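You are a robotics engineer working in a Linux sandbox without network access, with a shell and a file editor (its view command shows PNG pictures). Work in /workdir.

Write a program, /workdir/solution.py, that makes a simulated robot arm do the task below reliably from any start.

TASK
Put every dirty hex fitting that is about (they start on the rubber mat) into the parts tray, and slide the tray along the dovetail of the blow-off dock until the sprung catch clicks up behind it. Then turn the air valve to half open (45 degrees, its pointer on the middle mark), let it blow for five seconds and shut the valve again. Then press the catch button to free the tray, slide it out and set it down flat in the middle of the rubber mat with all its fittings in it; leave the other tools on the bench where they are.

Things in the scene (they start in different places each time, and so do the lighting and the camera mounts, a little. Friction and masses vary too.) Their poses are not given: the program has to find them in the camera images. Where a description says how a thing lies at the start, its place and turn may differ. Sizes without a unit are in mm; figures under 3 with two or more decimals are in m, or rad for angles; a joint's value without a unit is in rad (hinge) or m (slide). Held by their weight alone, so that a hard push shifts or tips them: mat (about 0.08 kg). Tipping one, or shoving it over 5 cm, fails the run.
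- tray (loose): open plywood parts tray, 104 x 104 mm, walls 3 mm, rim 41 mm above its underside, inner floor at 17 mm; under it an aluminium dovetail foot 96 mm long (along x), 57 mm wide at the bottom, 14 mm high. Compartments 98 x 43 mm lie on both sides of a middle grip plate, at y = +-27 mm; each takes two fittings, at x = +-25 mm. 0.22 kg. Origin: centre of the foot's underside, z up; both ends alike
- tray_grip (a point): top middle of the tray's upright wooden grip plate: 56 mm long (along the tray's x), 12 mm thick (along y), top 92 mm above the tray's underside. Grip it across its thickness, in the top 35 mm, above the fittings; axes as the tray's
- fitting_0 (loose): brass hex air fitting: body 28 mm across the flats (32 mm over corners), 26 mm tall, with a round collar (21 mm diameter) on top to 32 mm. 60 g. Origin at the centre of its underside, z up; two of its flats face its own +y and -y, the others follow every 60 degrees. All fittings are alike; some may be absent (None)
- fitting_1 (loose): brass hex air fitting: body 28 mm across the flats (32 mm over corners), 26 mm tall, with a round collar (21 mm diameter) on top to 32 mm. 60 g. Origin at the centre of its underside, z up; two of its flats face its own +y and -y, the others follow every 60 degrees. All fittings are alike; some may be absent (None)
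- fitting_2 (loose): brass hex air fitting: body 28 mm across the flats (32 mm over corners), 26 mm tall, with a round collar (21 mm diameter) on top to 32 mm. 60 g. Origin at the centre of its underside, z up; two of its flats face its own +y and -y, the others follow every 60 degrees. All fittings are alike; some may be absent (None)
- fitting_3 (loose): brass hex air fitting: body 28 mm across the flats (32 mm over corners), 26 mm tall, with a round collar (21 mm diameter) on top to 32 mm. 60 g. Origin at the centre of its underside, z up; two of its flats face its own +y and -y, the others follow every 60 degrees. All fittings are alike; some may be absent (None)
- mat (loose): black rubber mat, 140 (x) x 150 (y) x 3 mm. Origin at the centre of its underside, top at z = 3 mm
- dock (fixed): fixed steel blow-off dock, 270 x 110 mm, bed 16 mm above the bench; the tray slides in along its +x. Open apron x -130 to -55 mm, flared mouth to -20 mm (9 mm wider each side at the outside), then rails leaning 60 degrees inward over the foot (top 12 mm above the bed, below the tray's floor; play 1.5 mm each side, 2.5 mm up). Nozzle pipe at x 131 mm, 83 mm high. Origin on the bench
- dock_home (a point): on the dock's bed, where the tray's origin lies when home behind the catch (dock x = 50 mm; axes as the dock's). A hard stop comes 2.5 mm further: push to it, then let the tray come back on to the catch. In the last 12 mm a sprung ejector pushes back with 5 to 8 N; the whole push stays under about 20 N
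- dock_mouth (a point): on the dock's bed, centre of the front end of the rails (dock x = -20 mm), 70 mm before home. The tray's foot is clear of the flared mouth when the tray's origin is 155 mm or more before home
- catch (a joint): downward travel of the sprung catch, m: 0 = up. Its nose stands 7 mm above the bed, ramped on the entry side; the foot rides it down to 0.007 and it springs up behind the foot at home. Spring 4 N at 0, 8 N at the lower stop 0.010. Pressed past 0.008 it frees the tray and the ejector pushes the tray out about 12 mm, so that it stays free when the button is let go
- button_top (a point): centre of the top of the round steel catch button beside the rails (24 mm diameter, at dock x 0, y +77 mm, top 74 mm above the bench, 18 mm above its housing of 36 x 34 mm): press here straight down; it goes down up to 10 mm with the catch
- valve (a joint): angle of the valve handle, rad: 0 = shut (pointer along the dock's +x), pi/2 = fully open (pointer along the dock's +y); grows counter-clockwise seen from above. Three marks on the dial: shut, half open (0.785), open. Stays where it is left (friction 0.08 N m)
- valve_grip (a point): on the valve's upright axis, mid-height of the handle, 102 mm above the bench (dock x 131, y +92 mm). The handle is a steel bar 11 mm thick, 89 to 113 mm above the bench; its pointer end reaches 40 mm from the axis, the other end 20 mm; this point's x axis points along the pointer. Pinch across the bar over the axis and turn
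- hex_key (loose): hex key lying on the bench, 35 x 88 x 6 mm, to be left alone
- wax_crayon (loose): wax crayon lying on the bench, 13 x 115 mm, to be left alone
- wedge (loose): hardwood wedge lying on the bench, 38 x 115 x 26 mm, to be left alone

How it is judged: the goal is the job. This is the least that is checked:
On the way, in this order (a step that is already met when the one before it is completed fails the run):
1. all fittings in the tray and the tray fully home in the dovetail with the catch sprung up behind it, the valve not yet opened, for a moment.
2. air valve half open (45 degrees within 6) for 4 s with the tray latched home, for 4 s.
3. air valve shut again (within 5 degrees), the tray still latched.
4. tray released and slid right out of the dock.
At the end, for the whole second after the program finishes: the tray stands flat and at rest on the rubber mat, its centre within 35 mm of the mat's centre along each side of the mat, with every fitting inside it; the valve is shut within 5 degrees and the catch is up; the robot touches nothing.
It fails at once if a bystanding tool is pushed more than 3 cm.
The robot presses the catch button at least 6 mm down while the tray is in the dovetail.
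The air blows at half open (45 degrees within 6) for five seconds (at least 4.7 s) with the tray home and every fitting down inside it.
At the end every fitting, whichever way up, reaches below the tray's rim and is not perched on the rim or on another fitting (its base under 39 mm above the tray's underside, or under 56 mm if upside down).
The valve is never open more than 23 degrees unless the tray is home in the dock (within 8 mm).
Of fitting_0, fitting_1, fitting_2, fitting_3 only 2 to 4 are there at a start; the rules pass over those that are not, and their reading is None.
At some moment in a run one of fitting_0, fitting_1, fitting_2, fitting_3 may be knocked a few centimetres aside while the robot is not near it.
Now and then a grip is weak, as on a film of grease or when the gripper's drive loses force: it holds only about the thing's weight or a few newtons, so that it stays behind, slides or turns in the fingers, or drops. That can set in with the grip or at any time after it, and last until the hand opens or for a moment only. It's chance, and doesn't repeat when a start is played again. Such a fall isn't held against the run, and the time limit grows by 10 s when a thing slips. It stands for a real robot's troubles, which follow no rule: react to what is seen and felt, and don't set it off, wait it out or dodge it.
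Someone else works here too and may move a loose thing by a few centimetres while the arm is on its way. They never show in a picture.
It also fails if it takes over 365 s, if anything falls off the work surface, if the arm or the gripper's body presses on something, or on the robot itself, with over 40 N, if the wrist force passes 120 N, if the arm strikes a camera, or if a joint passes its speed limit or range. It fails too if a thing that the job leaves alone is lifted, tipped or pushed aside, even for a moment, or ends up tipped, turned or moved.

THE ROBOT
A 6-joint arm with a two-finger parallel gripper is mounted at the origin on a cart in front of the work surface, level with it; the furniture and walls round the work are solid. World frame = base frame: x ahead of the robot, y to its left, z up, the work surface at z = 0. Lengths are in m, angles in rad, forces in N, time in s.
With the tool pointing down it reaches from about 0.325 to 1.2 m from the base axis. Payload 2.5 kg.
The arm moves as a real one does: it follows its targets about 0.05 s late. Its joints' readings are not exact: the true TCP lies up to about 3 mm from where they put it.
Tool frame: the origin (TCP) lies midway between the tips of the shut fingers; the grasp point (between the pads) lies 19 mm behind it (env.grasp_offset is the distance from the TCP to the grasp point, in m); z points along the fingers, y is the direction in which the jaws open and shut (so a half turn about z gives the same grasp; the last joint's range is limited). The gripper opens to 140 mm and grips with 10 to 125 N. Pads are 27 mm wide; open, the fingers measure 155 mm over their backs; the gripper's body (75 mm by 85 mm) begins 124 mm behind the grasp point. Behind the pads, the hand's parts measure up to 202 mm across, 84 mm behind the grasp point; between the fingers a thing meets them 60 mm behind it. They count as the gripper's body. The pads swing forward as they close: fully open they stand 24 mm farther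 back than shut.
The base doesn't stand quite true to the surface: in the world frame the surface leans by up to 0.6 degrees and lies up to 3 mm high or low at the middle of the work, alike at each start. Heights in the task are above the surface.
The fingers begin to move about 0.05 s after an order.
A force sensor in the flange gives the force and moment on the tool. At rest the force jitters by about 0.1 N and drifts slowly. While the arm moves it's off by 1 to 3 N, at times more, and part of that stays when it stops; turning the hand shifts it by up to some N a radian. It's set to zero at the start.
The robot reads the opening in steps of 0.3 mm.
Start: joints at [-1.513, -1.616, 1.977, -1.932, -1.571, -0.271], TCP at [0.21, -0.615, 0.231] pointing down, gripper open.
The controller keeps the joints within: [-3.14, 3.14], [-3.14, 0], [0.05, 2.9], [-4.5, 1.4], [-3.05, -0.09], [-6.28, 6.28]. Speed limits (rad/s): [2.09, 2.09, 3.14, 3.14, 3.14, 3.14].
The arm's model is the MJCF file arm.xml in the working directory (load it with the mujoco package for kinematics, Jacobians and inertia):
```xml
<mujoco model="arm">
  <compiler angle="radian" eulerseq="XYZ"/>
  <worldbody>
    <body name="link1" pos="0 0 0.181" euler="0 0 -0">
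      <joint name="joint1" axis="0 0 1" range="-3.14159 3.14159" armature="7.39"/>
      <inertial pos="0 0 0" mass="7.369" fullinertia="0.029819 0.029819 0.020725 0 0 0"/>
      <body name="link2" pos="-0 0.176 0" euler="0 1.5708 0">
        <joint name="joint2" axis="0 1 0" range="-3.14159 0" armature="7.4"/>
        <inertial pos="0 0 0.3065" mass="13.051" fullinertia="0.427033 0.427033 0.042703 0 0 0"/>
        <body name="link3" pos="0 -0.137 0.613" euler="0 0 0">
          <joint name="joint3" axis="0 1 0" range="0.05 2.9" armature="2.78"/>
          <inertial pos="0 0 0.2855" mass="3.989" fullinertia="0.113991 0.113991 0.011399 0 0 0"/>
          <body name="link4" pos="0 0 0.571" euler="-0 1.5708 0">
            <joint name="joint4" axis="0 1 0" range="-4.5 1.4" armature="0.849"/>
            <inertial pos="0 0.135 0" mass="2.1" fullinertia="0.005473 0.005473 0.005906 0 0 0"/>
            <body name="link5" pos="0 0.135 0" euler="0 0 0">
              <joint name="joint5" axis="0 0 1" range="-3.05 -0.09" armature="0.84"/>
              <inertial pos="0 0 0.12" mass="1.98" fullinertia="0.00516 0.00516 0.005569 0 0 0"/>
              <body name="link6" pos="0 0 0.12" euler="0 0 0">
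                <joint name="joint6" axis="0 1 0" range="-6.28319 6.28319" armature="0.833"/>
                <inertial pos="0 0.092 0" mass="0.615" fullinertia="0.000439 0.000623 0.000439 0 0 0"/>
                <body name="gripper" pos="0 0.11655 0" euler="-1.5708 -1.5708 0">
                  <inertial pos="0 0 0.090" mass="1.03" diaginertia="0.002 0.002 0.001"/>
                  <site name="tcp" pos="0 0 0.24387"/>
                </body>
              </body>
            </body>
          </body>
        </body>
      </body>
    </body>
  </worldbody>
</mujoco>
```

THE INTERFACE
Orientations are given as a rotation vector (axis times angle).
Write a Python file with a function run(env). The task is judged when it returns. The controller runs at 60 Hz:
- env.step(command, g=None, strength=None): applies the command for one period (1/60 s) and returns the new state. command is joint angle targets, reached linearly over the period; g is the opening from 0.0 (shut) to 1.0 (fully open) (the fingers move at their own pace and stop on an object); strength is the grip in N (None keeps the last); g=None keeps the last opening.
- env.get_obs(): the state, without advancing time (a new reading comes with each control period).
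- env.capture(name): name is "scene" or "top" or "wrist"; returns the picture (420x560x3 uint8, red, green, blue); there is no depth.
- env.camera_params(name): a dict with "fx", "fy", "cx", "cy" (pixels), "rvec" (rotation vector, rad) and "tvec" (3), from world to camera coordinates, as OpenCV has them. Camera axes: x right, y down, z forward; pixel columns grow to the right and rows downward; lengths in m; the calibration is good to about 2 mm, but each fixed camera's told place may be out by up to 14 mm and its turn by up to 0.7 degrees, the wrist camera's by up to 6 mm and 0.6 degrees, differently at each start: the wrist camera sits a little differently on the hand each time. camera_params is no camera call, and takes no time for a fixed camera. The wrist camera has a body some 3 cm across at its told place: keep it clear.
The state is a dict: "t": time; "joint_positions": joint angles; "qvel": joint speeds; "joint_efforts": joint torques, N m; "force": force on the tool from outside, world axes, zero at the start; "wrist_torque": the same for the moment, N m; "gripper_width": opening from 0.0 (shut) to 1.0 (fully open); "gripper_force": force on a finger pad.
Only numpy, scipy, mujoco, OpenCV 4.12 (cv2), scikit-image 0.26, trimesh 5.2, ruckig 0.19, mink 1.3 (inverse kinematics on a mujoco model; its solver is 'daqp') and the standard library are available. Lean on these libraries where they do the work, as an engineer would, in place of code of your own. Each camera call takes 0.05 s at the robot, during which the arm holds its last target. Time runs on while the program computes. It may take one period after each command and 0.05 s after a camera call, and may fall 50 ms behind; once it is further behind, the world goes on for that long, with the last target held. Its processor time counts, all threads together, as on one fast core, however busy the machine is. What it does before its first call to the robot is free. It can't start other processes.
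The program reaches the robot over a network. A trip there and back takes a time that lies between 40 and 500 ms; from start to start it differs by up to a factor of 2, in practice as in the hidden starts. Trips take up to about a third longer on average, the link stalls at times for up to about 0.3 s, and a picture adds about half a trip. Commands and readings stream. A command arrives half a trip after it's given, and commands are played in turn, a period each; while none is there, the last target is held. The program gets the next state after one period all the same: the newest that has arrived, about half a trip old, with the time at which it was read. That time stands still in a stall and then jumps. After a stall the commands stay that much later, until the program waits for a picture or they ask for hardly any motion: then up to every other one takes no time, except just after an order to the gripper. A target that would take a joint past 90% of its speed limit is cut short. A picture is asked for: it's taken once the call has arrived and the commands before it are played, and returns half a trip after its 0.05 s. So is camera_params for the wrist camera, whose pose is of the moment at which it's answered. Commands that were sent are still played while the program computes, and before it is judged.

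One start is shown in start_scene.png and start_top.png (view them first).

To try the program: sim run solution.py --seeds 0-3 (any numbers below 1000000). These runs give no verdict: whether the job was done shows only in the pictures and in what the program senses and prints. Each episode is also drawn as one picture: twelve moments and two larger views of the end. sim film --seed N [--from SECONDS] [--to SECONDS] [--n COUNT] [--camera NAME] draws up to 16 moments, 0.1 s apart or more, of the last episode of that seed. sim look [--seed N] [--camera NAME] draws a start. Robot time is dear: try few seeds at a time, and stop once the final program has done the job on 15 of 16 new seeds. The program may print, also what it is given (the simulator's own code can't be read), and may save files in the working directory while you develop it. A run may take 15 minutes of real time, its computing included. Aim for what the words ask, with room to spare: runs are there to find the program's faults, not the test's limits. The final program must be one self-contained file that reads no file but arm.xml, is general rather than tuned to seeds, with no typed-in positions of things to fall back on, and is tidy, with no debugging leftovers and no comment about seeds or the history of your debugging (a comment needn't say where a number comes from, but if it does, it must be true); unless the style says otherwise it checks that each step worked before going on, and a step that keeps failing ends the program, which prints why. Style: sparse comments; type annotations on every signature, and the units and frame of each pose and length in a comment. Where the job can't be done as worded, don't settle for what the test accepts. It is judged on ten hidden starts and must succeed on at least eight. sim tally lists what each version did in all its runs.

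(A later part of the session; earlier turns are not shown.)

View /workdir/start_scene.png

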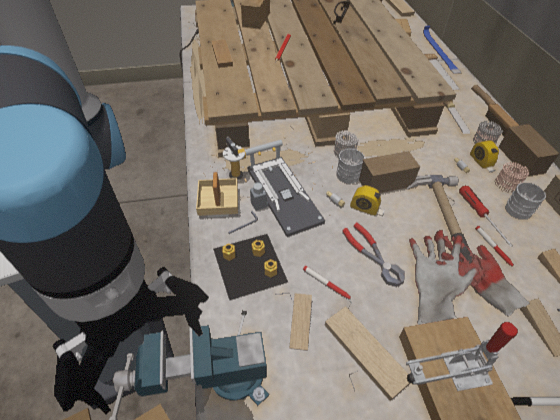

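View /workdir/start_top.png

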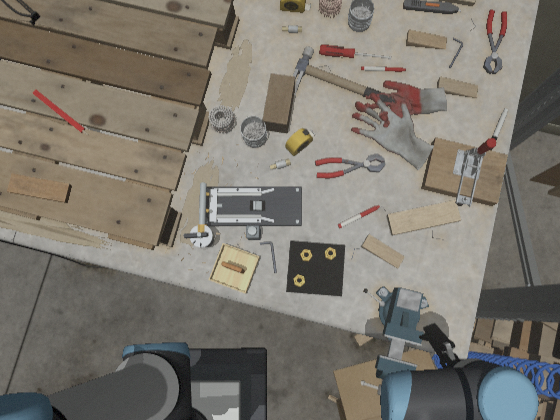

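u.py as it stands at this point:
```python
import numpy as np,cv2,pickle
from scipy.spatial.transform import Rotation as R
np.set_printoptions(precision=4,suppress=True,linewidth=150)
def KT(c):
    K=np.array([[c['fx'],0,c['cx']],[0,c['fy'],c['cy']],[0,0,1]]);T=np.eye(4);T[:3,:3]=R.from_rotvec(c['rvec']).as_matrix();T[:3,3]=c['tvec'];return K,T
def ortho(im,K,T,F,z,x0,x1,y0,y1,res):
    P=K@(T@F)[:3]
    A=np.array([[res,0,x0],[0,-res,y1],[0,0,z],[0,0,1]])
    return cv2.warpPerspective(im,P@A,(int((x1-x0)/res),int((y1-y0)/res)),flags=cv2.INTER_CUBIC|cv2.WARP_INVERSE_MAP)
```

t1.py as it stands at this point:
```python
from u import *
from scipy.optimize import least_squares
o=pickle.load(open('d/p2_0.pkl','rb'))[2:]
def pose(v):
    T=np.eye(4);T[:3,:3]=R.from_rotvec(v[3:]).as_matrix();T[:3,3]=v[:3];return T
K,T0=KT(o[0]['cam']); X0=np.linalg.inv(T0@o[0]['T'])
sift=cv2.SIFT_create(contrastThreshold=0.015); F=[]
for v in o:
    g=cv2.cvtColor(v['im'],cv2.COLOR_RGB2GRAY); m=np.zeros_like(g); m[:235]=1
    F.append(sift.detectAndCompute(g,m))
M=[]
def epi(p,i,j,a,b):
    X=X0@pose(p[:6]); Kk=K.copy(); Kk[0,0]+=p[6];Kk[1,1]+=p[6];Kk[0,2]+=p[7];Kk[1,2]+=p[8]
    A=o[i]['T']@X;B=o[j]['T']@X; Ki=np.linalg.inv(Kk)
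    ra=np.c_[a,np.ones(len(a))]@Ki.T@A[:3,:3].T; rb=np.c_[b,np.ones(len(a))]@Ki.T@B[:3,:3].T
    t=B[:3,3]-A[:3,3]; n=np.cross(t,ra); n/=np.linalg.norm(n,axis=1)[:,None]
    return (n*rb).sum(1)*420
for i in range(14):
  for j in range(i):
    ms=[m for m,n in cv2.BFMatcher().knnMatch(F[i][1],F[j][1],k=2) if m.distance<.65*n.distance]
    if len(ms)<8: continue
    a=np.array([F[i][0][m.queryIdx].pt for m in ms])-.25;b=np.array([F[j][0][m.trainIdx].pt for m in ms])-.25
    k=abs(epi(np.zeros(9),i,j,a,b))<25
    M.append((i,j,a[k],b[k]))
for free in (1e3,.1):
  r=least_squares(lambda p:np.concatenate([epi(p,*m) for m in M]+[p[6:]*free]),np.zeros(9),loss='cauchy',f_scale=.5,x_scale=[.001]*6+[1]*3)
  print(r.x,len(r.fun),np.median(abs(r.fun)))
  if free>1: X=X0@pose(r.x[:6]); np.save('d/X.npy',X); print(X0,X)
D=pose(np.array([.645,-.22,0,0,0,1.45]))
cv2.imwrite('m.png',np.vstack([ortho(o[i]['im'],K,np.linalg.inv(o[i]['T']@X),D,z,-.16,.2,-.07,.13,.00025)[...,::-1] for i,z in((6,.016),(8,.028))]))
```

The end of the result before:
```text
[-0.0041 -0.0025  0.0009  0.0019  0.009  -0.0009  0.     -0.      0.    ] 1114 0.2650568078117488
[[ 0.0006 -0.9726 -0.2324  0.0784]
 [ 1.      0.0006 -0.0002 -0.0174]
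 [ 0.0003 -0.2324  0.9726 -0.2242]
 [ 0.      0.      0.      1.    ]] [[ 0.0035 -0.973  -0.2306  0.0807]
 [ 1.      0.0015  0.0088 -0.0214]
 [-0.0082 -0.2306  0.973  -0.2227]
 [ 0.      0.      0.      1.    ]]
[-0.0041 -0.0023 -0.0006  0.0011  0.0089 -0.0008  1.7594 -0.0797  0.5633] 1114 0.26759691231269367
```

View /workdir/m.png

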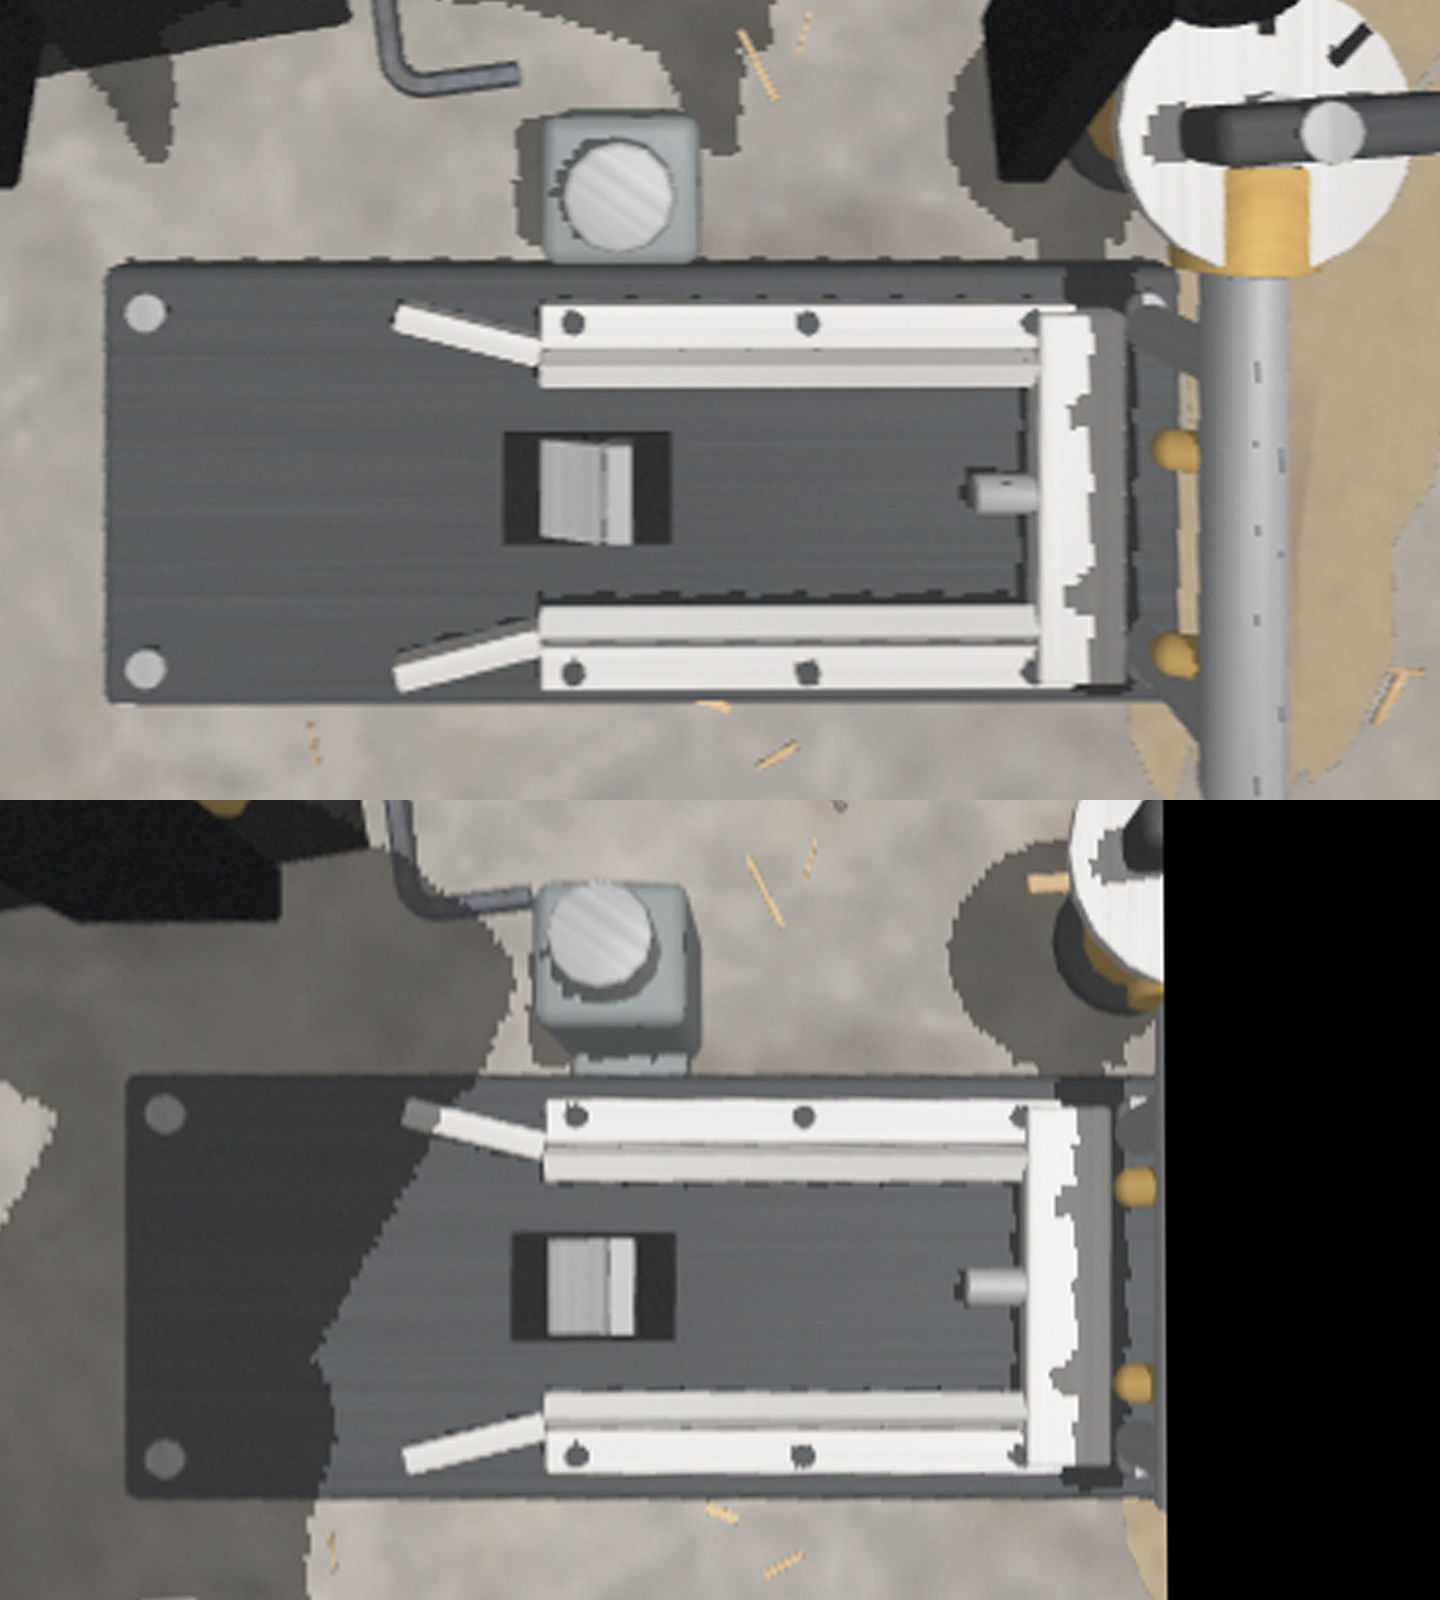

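```bash
cd /workdir; cat > part1.py <<'E'
"""Load hex fittings into a tray, blow them off in the dock and set the tray on the mat.

A pose is a 4x4 transform with its translation in m. Poses are in the world frame, lengths in m,
angles in rad and forces in N unless a comment says otherwise.
"""
from dataclasses import dataclass
from itertools import product
from typing import Any, Callable, Optional, Sequence

import cv2
import mink
import mujoco
import numpy as np
import ruckig
from scipy.optimize import least_squares
from scipy.spatial.transform import Rotation

Array = np.ndarray
MM = 0.001


class StepFailed(Exception):
    pass


# ---------------------------------------------------------------- geometry

def pose(x: float = 0.0, y: float = 0.0, z: float = 0.0, yaw: float = 0.0) -> Array:
    """Pose at x, y, z (m), turned by yaw (rad) about z, in the frame it is multiplied on to."""
    return twist_pose(np.array([x, y, z, 0.0, 0.0, yaw]))


def twist_pose(twist: Array) -> Array:
    """Pose from a translation (m) and a rotation vector (rad), both in the parent frame."""
    out = np.eye(4)
    out[:3, :3] = cv2.Rodrigues(np.array(twist[3:], float))[0]
    out[:3, 3] = twist[:3]
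    return out


def turn(axis: int, angle: float) -> Array:
    return twist_pose(np.eye(6)[3 + axis] * angle)


def between(frame: Array, thing: Array) -> Array:
    """The pose `thing` (world) expressed in `frame` (world)."""
    return np.linalg.solve(frame, thing)


def apply(frame: Array, points: Array) -> Array:
    return np.asarray(points) @ frame[:3, :3].T + frame[:3, 3]


def wrap(angle: float, period: float = 2 * np.pi) -> float:
    return (angle + period / 2) % period - period / 2


def yaw_of(frame: Array) -> float:
    return float(np.arctan2(frame[1, 0], frame[0, 0]))


def lean_of(frame: Array) -> float:
    return float(np.arccos(np.clip(frame[2, 2], -1, 1)))


def distance(a: Array, b: Array) -> float:
    """Horizontal distance (m) between two poses given in the same frame."""
    return float(np.hypot(*(a[:2, 3] - b[:2, 3])))


# ---------------------------------------------------------------- what things look like
# Shapes are written in mm in the thing's own frame and stored in m.

GREY, WARM, RED, BRASS = range(4)
FAINT_EDGE = np.array([5.0, 3.5, 3.0, 2.0])  # weakest slope that counts, per channel and pixel


@dataclass
class Outline:
    """A convex shape, or a line with its inside to the left as seen from above."""
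    corners: Array  # m, thing's frame
    channel: int
    sign: int = 1  # +1 if the channel is higher inside
    hides: bool = False  # covers the outlines listed before it


def box(xs: Sequence[float], ys: Sequence[float], zs: Sequence[float]) -> Array:
    return np.array(list(product(xs, ys, zs))) * MM


def disc(x: float, y: float, z: float, radius: float, sides: int = 16) -> Array:
    a = np.arange(sides) * 2 * np.pi / sides
    return np.c_[x + radius * np.cos(a), y + radius * np.sin(a), np.full(sides, z)] * MM


def line_pair(start: Sequence[float], end: Sequence[float], z: float, sign: int) -> list[Outline]:
    """A grey edge at height z and its mirror image across y = 0 (mm, thing's frame)."""
    ends = np.array([[*start, z], [*end, z]]) * MM
    return [Outline(ends, GREY, sign), Outline(ends[::-1] * [1, -1, 1], GREY, sign)]

def dock_model(g):
  return [
    *line_pair((-17, g['ri']), (88, g['ri']), g['riz'], 1),
    *line_pair((92, g['ro']), (-17, g['ro']), g['roz'], 1),
    *line_pair((g['f0x'], g['f0y']), (g['f1x'], g['f1y']), g['fz'], 1),
    *line_pair((g['f1x']+1.5, g['f1y']+g['fw']), (g['f0x']+1.5, g['f0y']+g['fw']), g['fz'], 1),
    *line_pair((g['s0'], 12), (g['s0'], 0), 16, -1),
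    *line_pair((g['s1'], 0), (g['s1'], 12), 16, -1),
    *[Outline(disc(g['ax'], s*g['ay'], g['az'], g['ar']), GREY) for s in (-1, 1)],
    *[Outline(disc(x, s*g['by'], g['bz'], g['br']), GREY, -1) for x in (g['b0'], g['b1']) for s in (-1, 1)],
    Outline(disc(0, 77, 74, 12), GREY),
    Outline(disc(131, 92, g['cz'], g['cr']), GREY),
  ]
G=dict(ri=26,riz=28,ro=47,roz=27,f0x=-53,f0y=40,f1x=-24,f1y=32.5,fz=27,fw=6.4,s0=-30,s1=12,ax=-120,ay=45,az=16.3,ar=5,by=42.5,bz=27.5,br=3,b0=-12,b1=45,cz=114,cr=6)
DOCK=dock_model(G)
DOCK_ROUGH = [Outline(box((-130, 140), (-55, 55), (16,)), GREY, -1),
              *line_pair((-20, 26), (100, 26), 28, 1), *line_pair((100, 47), (-20, 47), 28, 1),
              *line_pair((-54, 40), (-20, 31), 28, 1)]
MAT = [Outline(box((-70, 70), (-75, 75), (3,)), GREY, -1)]
TRAY = [Outline(box((-52, 52), (-52, 52), (14, 41)), WARM),
        Outline(np.r_[box((-28, 28), (-3.5, 3.5), (17, 89.5)), box((-25.5, 25.5), (-6, 6), (17, 89.5)),
                      box((-25.5, 25.5), (-3.5, 3.5), (92,))], RED, hides=True)]
FITTING_BODY = np.r_[disc(0, 0, 0, 16.17, 6), disc(0, 0, 26, 16.17, 6), disc(0, 0, 32, 10.5, 12)]
FITTING = [Outline(FITTING_BODY, BRASS)]
BORE = [Outline(disc(0, 0, 32, 6.3), GREY, -1)]
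HANDLE = [Outline(box((-20, 40), (-5.5, 5.5), (-13, 10)), GREY, -1)]


def finger_shapes(gap: float) -> list[Array]:
    """Generous hulls (m, tool frame) of both fingers when they are `gap` m apart."""
    y = gap / MM / 2
    tip = -24 * (y / 70) ** 2.5
    pad = box((-16, 16), (y - 2, y + 10), (tip + 3, tip - 70))
    links = np.r_[box((-20, 20), (y - 4, y + 30), (tip - 52,)),
                  box((-22, 22), (y / 2 - 5, 72 + y / 2), (-105,)), box((-40, 40), (0, 65), (-140,))]
    return [shape * [1, side, 1] for shape in (pad, links) for side in (1, -1)]


# ---------------------------------------------------------------- pictures

@dataclass
class View:
    channels: Array  # rows x columns x 4
    lens: Array  # camera matrix, pixels
    carrier: Array  # world pose of what carries the camera
    mount: Array  # camera pose in the carrier's frame
    clear: Array  # true where the hand is not in the way

    @property
    def camera(self) -> Array:
        return self.carrier @ self.mount

    def project(self, thing: Array, points: Array) -> Array:
        """Pixels of points (m) given in the frame of the world pose `thing`."""
        return to_pixels(self.lens, apply(between(self.camera, thing), points))

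    def on_plane(self, pixel: Array, frame: Array, height: float) -> Array:
        """Where a pixel's ray meets z = height (m) of `frame`; m, in that frame."""
        camera = between(frame, self.camera)
        ray = camera[:3, :3] @ np.linalg.solve(self.lens, [*pixel, 1.0])
        return camera[:3, 3] + ray * (height - camera[2, 3]) / ray[2]


def to_pixels(lens: Array, points: Array) -> Array:
    return (points @ lens[:2].T) / points[:, 2:]


def read_camera(params: dict[str, Any]) -> tuple[Array, Array]:
    """Camera matrix (pixels) and the camera's world pose."""
    lens = np.array([[params["fx"], 0, params["cx"]], [0, params["fy"], params["cy"]], [0, 0, 1]])
    return lens, np.linalg.inv(twist_pose(np.r_[params["tvec"], params["rvec"]]))


def white_gains(picture: Array) -> Array:
    """Channel gains that make the bright, nearly colourless pixels (the bench) neutral."""
    pixels = picture[::3, ::3].reshape(-1, 3).astype(np.float32)
    pixels = pixels[(pixels.mean(1) > np.median(pixels)) & (pixels.max(1) < 250)]
    colour = (pixels[:, 0] - pixels[:, 2]) / pixels.sum(1)
    white = np.median(pixels[colour < np.median(colour)], axis=0)
    return white.mean() / white


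def split_channels(picture: Array, gains: Array) -> Array:
    r, g, b = cv2.split(cv2.GaussianBlur(picture.astype(np.float32) * gains, (0, 0), 0.6))
    return cv2.merge([(r + g + b) / 3, r - b, r - g, 100 * (g - b) / (g + 10)])


def fill_hull(mask: Array, pixels: Array, value: int) -> None:
    cv2.fillConvexPoly(mask, cv2.convexHull(np.rint(np.clip(pixels, -1e4, 1e4)).astype(np.int32)), value)


def sample(image: Array, pixels: Array) -> Array:
    """Bilinear values at an n x m x 2 array of pixels; zero outside the image."""
    return cv2.remap(image, pixels.astype(np.float32), None, cv2.INTER_LINEAR)


# ---------------------------------------------------------------- finding poses

def trace(model: list[Outline], view: View, thing: Array) -> tuple[Array, Array, Array]:
    """Points along the outlines (m, thing's frame), the picture direction in which their
    channel rises there, and that channel."""
    points, rises, channels = np.empty((0, 3)), np.empty((0, 2)), np.empty(0, int)
    for part in model:
        pixels = view.project(thing, part.corners)
        sides = [(0, 1)]
        if len(pixels) > 2:
            hull = cv2.convexHull(pixels.astype(np.float32), clockwise=True, returnPoints=False)[:, 0]
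            sides = list(zip(hull, np.roll(hull, -1)))
            if part.hides and len(points):
                contour = pixels[hull].astype(np.float32)
                keep = [cv2.pointPolygonTest(contour, tuple(p), True) < -2 for p in view.project(thing, points)]
                points, rises, channels = points[keep], rises[keep], channels[keep]
        for i, j in sides:
            along = pixels[j] - pixels[i]
            length = np.hypot(*along) + 1e-9
            count = int(np.clip(length / 3, 1, 60))
            share = (np.arange(count)[:, None] + 0.5) / count
            points = np.r_[points, part.corners[i] * (1 - share) + part.corners[j] * share]
            rises = np.r_[rises, np.tile(part.sign * np.array([along[1], -along[0]]) / length, (count, 1))]
            channels = np.r_[channels, np.full(count, part.channel)]
    return points, rises, channels


def match_edges(model: list[Outline], view: View, thing: Array, reach: int) -> tuple[Array, Array, Array, int]:
    """Pair outline points (m, thing's frame) with edges up to `reach` pixels away. Returns the
    paired points, their normals, the edge pixels and how many points were in sight."""
    points, rises, channels = trace(model, view, thing)
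    pixels = view.project(thing, points)
    steps = np.arange(-reach - 1.0, reach + 1.1, 0.5)
    probes = pixels[:, None] + steps[None, :, None] * rises[:, None]
    clear = sample(view.clear, probes)[:, 1:-1] > 0.99
    clear = clear[:, 2:] & clear[:, :-2]
    rows = np.arange(len(points))
    profile = sample(view.channels, probes)[rows, :, channels]
    slope = (profile[:, 2:] - profile[:, :-2]) / FAINT_EDGE[channels, None]
    before, middle, after = slope[:, :-2], slope[:, 1:-1], slope[:, 2:]
    peaks = clear & (middle >= before) & (middle > after) & (middle > 1)
    best = np.argmax(peaks * middle / (1 + (steps[2:-2] / reach) ** 2), axis=1)
    a, b, c = before[rows, best], middle[rows, best], after[rows, best]
    offset = steps[2:-2][best] + 0.25 * (c - a) / np.maximum(2 * b - a - c, 1e-6)
    in_sight = clear[:, 2 * reach]
    found = peaks[rows, best] & in_sight
    return points[found], rises[found], (pixels + offset[:, None] * rises)[found], int(in_sight.sum())


@dataclass
class Fit:
    thing: Array  # world pose
    support: float  # share of the outline in sight that lies on an edge
    in_sight: int
    mount_shift: Array  # correction to the camera's pose, camera frame


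def spread(xy: float, z: float, tilt: float, yaw: float) -> Array:
    """How far a guess may be out: m and rad, in the thing's frame."""
    return np.array([xy, xy, z, tilt, tilt, yaw])


SLIDING = spread(0.02, 0.0, 0.0, 0.3)
FREE = spread(0.02, 0.01, 0.1, 0.3)
FIXED = np.zeros(6)


def fit_pose(model: list[Outline], views: list[View], guess: Array, doubt: Array,
             reaches: Sequence[int] = (7, 4, 2, 2), mount_doubt: Array = FIXED) -> Fit:
    """Refine a world pose, and the camera mount if that is in doubt, on the pictures' edges."""
    scale = np.r_[doubt, mount_doubt]
    free = np.flatnonzero(scale)

    def unpack(x: Array) -> tuple[Array, Array]:
        full = np.zeros(12)
        full[free] = x * scale[free]
        return guess @ twist_pose(full[:6]), twist_pose(full[6:])

    def misses(x: Array) -> Array:
        thing, shift = unpack(x)
        return np.concatenate([x / 2] + [
            ((to_pixels(v.lens, apply(between(v.camera @ shift, thing), points)) - edges) * rises).sum(1)
            for v, (points, rises, edges, _) in zip(views, matches)])

    x = np.zeros(len(free))
    for reach in reaches:
        thing, shift = unpack(x)
        matches = [match_edges(model, View(v.channels, v.lens, v.carrier, v.mount @ shift, v.clear), thing, reach)
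                   for v in views]
        x = least_squares(misses, x, loss="cauchy", f_scale=reach / 4, max_nfev=12, ftol=1e-3, x_scale="jac").x
    in_sight = sum(m[3] for m in matches)
    thing, shift = unpack(x)
    return Fit(thing, np.sum(np.abs(misses(x)[len(x):]) < 1.0) / max(in_sight, 1), in_sight, shift)


def search(model: list[Outline], view: View, around: Array, height: float, reach: float,
           yaws: Array, cell: float) -> Array:
    """World pose that best fits the edges, among shifts of up to `reach` m and the given turns
    of `around` in its own plane. The picture is flattened at `height` m, `cell` m to a pixel."""
    size = int(max(np.abs(part.corners[:, :2]).max() for part in model) * 1.6 / cell)
    shifts = int(reach / cell)
    grid = np.arange(-size - shifts, size + shifts + 1) * cell
    xs, ys = np.meshgrid(grid, grid)
    pixels = view.project(around, np.c_[xs.ravel(), ys.ravel(), np.full(xs.size, height)]).reshape(*xs.shape, 2)
    flat = cv2.GaussianBlur(sample(view.channels, pixels), (0, 0), 1.0)
    clear = cv2.erode(sample(view.clear, pixels), np.ones((7, 7)))[..., None]
    slopes = np.stack(np.gradient(flat, axis=(1, 0)), -1)
    slopes *= clear[..., None] / (np.linalg.norm(slopes, axis=-1, keepdims=True) + FAINT_EDGE[:, None])
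    used = sorted({part.channel for part in model})
    slopes = np.ascontiguousarray(slopes[:, :, used].reshape(*xs.shape, -1), np.float32)
    flatten = np.linalg.inv(cv2.findHomography(
        np.c_[xs[::size, ::size].ravel(), ys[::size, ::size].ravel()] / cell + size,
        pixels[::size, ::size].reshape(-1, 2))[0])
    best = (-np.inf, around)
    for yaw in yaws:
        thing = around @ pose(yaw=yaw)
        points, rises, channels = trace(model, view, thing)
        seen = view.project(thing, points)
        spots, ahead = (cv2.perspectiveTransform(p[None], flatten)[0] for p in (seen, seen + rises))
        cols, rows = np.clip(np.rint(spots), 0, 2 * size).astype(int).T
        stencil = np.zeros((2 * size + 1, 2 * size + 1, len(used), 2), np.float32)
        stencil[rows, cols, np.searchsorted(used, channels)] = (ahead - spots) / np.hypot(*(ahead - spots).T)[:, None]
        scores = cv2.matchTemplate(slopes, stencil.reshape(2 * size + 1, 2 * size + 1, -1), cv2.TM_CCORR)
        _, score, _, (col, row) = cv2.minMaxLoc(scores / len(points))
        if score > best[0]:
            best = (score, around @ pose((col - shifts) * cell, (row - shifts) * cell, 0, yaw))
    return best[1]


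def wrist_view(picture: Array, gains: Array, lens: Array, tool: Array, mount: Array, gap: float) -> View:
    """`tool` is a world pose, `mount` the camera's pose in the tool frame, `gap` in m."""
    view = View(split_channels(picture, gains), lens, tool, mount, np.ones(picture.shape[:2], np.float32))
    for shape in finger_shapes(gap):
        fill_hull(view.clear, view.project(tool, shape), 0)
    return view
E
cat > t2.py <<'E'
from u import *
from part1 import *
import part1,time
all_=pickle.load(open('d/p2_0.pkl','rb')); o=all_[2:]
def draw(im,view,model,T,col=(255,0,255),s=2):
    P,_,_=trace(model,view,T)
    for p in view.project(T,P): cv2.circle(im,tuple(np.rint((p+.5)*s-.5).astype(int)),1,col,-1)
gains=white_gains(all_[0]['im']); print(gains,[white_gains(v['im']) for v in o])
K,C=read_camera(o[0]['cam']); X0=between(o[0]['T'],C)
Kt,Ct=read_camera(all_[0]['cam']); top=View(split_channels(all_[0]['im'],gains),Kt,Ct,np.eye(4),np.ones((420,560),np.float32))
t=time.time()
D=search(DOCK_ROUGH,top,pose(.7,-.15),.02,.45,np.radians(np.arange(0,360,4)),.003);print(D[:3,3],yaw_of(D),time.time()-t)
Tr=search(TRAY,top,pose(.7,-.15),.04,.45,np.radians(np.arange(0,180,6)),.003);print(Tr[:3,3],yaw_of(Tr),time.time()-t)
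M=search(MAT,top,pose(.7,-.15),.0,.45,np.radians(np.arange(0,180,4)),.003);print(M[:3,3],yaw_of(M),time.time()-t)
V=[wrist_view(v['im'],gains,K,v['T'],X0,v['o']['gripper_width']*.14) for v in o]
D=search(DOCK_ROUGH,V[5],D,.02,.04,np.radians(np.arange(-6,7,1.5)),.0015);print(D[:3,3],yaw_of(D),time.time()-t)
md=np.array([.004]*3+[.007]*3)
f=fit_pose(DOCK_ROUGH,V[4:11],D,spread(.02,.005,.01,.1),(14,10,6,4),md);print(f,time.time()-t)
for v in V: v.mount=X0@f.mount_shift
f=fit_pose(DOCK,V[4:11],f.thing,spread(.02,.005,.01,.1),(5,3,2,2),md);print(f,time.time()-t)
for v in V: v.mount=v.mount@f.mount_shift
D=f.thing
print(between(X0,V[0].mount)[:3,3],R.from_matrix(between(X0,V[0].mount)[:3,:3]).as_rotvec())
# geometry
g=dict(G); keys=list(g)
for it in range(6):
    rows=[];rhs=[]
    from scipy.optimize import least_squares
    Ms=[]
    for v in V[4:11]:
        for k,part in enumerate(dock_model(g)):
            P,n,e,_=match_edges([part],v,D,2)
            if len(P)==0: continue
            c=part.corners
            if len(c)==2: s=(P-c[0])@(c[1]-c[0])/np.sum((c[1]-c[0])**2); W=np.c_[1-s,s]
            else: W=np.linalg.lstsq(np.c_[c[:,:2],np.ones(len(c))].T,np.c_[P[:,:2],np.ones(len(P))].T,rcond=None)[0].T
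            Ms.append((v,k,W,n,e))
    def res(x):
        m=dock_model(dict(zip(keys,x[12:]))); Dn=D@twist_pose(x[:6]*.001); S=twist_pose(x[6:12]*.001)
        return np.concatenate([((to_pixels(K,apply(between(v.camera@S,Dn),W@m[k].corners))-e)*n).sum(1) for v,k,W,n,e in Ms]+[(x[12:]-np.array(list(G.values())))*.3,x[:12]*.02])
    r=least_squares(res,np.r_[np.zeros(12),[g[k] for k in keys]],loss='cauchy',f_scale=.4,max_nfev=10)
    g=dict(zip(keys,r.x[12:])); D=D@twist_pose(r.x[:6]*.001)
    for v in V: v.mount=v.mount@twist_pose(r.x[6:12]*.001)
print({k:round(float(x),2) for k,x in g.items()},np.median(abs(r.fun)),D)
print(between(X0,V[0].mount)[:3,3],R.from_matrix(between(X0,V[0].mount)[:3,:3]).as_rotvec())
for i in (2,3,11,12):
    T=search(TRAY,V[i],D@pose(*between(D,Tr)[:2,3],0,yaw_of(between(D,Tr))),.04,.04,np.radians(np.arange(-12,13,3)),.002)
    for dd in (SLIDING,FREE):
        f=fit_pose(TRAY,[V[i]],T,dd);b=between(D,f.thing);print(i,b[:3,3],yaw_of(b),lean_of(b),f.support)
ims=[]
for i in (1,3,4,6,9,10):
    im=cv2.resize(o[i]['im'],None,fx=2,fy=2,interpolation=cv2.INTER_CUBIC); m=cv2.resize(V[i].clear,None,fx=2,fy=2)<.5; im[m,1]=im[m,1]//2+50
    draw(im,V[i],dock_model(g),D);draw(im,V[i],TRAY,f.thing);ims.append(im[...,::-1])
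cv2.imwrite('m.png',np.vstack([np.hstack(ims[i:i+2]) for i in (0,2,4)]))
E
python t2.py
```

View /workdir/m.png

```text
[0.9703 0.9892 1.0434] [array([0.9803, 0.9939, 1.027 ], dtype=float32), array([0.9794, 0.997 , 1.0247], dtype=float32), array([0.9704, 0.9949, 1.0368], dtype=float32), array([0.9718, 0.9966, 1.0335], dtype=float32), array([0.9667, 0.996 , 1.0401], dtype=float32), array([0.9692, 0.9947, 1.0385], dtype=float32), array([0.9713, 0.9941, 1.0368], dtype=float32), array([0.9701, 0.9949, 1.0372], dtype=float32), array([0.9682, 0.9961, 1.0382], dtype=float32), array([0.9699, 0.9938, 1.0387], dtype=float32), array([0.9754, 0.9937, 1.0325], dtype=float32), array([0.9698, 0.9959, 1.0366], dtype=float32), array([0.9706, 0.994 , 1.0377], dtype=float32), array([0.9703, 0.9949, 1.037 ], dtype=float32)]
[ 0.646 -0.222  0.   ] 1.4660765716752369 4.249488592147827
[ 0.415 -0.18   0.   ] 1.0471975511965976 7.970368385314941
[ 0.454 -0.357  0.   ] 0.06981317007977318 9.600995063781738
[ 0.6323 -0.2236  0.    ] 1.439896632895322 11.90565299987793
Fit(thing=array([[ 0.1188, -0.9929,  0.0066,  0.636 ],
       [ 0.9929,  0.1189,  0.007 , -0.2232],
       [-0.0077,  0.0057,  1.    , -0.0022],
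       [ 0.    ,  0.    ,  0.    ,  1.    ]]), support=np.float64(0.9029945170814002), in_sight=2371, mount_shift=array([[ 1.    ,  0.0027,  0.0075, -0.0034],
       [-0.0027,  1.    , -0.0024, -0.0025],
       [-0.0075,  0.0024,  1.    ,  0.0021],
       [ 0.    ,  0.    ,  0.    ,  1.    ]])) 12.173648834228516
Fit(thing=array([[ 0.12  , -0.9928,  0.0032,  0.636 ],
       [ 0.9927,  0.12  ,  0.0083, -0.2233],
       [-0.0087,  0.0022,  1.    , -0.0008],
       [ 0.    ,  0.    ,  0.    ,  1.    ]]), support=np.float64(0.8741323461360482), in_sight=2161, mount_shift=array([[ 1.    , -0.0003,  0.0002, -0.0001],
       [ 0.0003,  1.    ,  0.0023, -0.0008],
       [-0.0002, -0.0023,  1.    , -0.0009],
       [ 0.    ,  0.    ,  0.    ,  1.    ]])) 12.62835168838501
[-0.0035 -0.0033  0.0012] [ 0.0001  0.0077 -0.0023]
{'ri': 26.46, 'riz': 24.46, 'ro': 46.81, 'roz': 24.95, 'f0x': -53.03, 'f0y': 39.89, 'f1x': -24.02, 'f1y': 32.42, 'fz': 25.14, 'fw': 6.77, 's0': -29.72, 's1': 12.15, 'ax': -117.54, 'ay': 43.89, 'az': 17.95, 'ar': 4.86, 'by': 42.39, 'bz': 25.62, 'br': 2.88, 'b0': -11.86, 'b1': 45.01, 'cz': 113.28, 'cr': 5.77} 0.1401151628374019 [[ 0.1201 -0.9927  0.0057  0.6359]
 [ 0.9927  0.1201  0.0109 -0.2235]
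 [-0.0115  0.0044  0.9999  0.0014]
 [ 0.      0.      0.      1.    ]]
[-0.0038 -0.004   0.0016] [-0.0017  0.0083 -0.0015]
2 [ 0.0109  0.2363 -0.    ] -0.35175209708131194 0.0 0.9553571428571429
2 [ 0.0114  0.2364 -0.0015] -0.3520359304508246 0.012018539024017099 0.9819004524886877
3 [ 0.0107  0.2362 -0.    ] -0.35093487580220317 0.0 0.94
3 [ 0.0111  0.2365 -0.0015] -0.35201499132871394 0.010400110183816964 0.9395161290322581
11 [ 0.0111  0.2362 -0.    ] -0.35177255639372323 0.0 0.9665271966527197
11 [ 0.0116  0.2357 -0.0008] -0.3510751886783871 0.01956387242591353 0.95
12 [ 0.011   0.2363 -0.    ] -0.3503831340291237 0.0 0.860655737704918
12 [ 0.0105  0.2358 -0.0016] -0.3510502230112336 0.01166679054133835 0.8724279835390947
```

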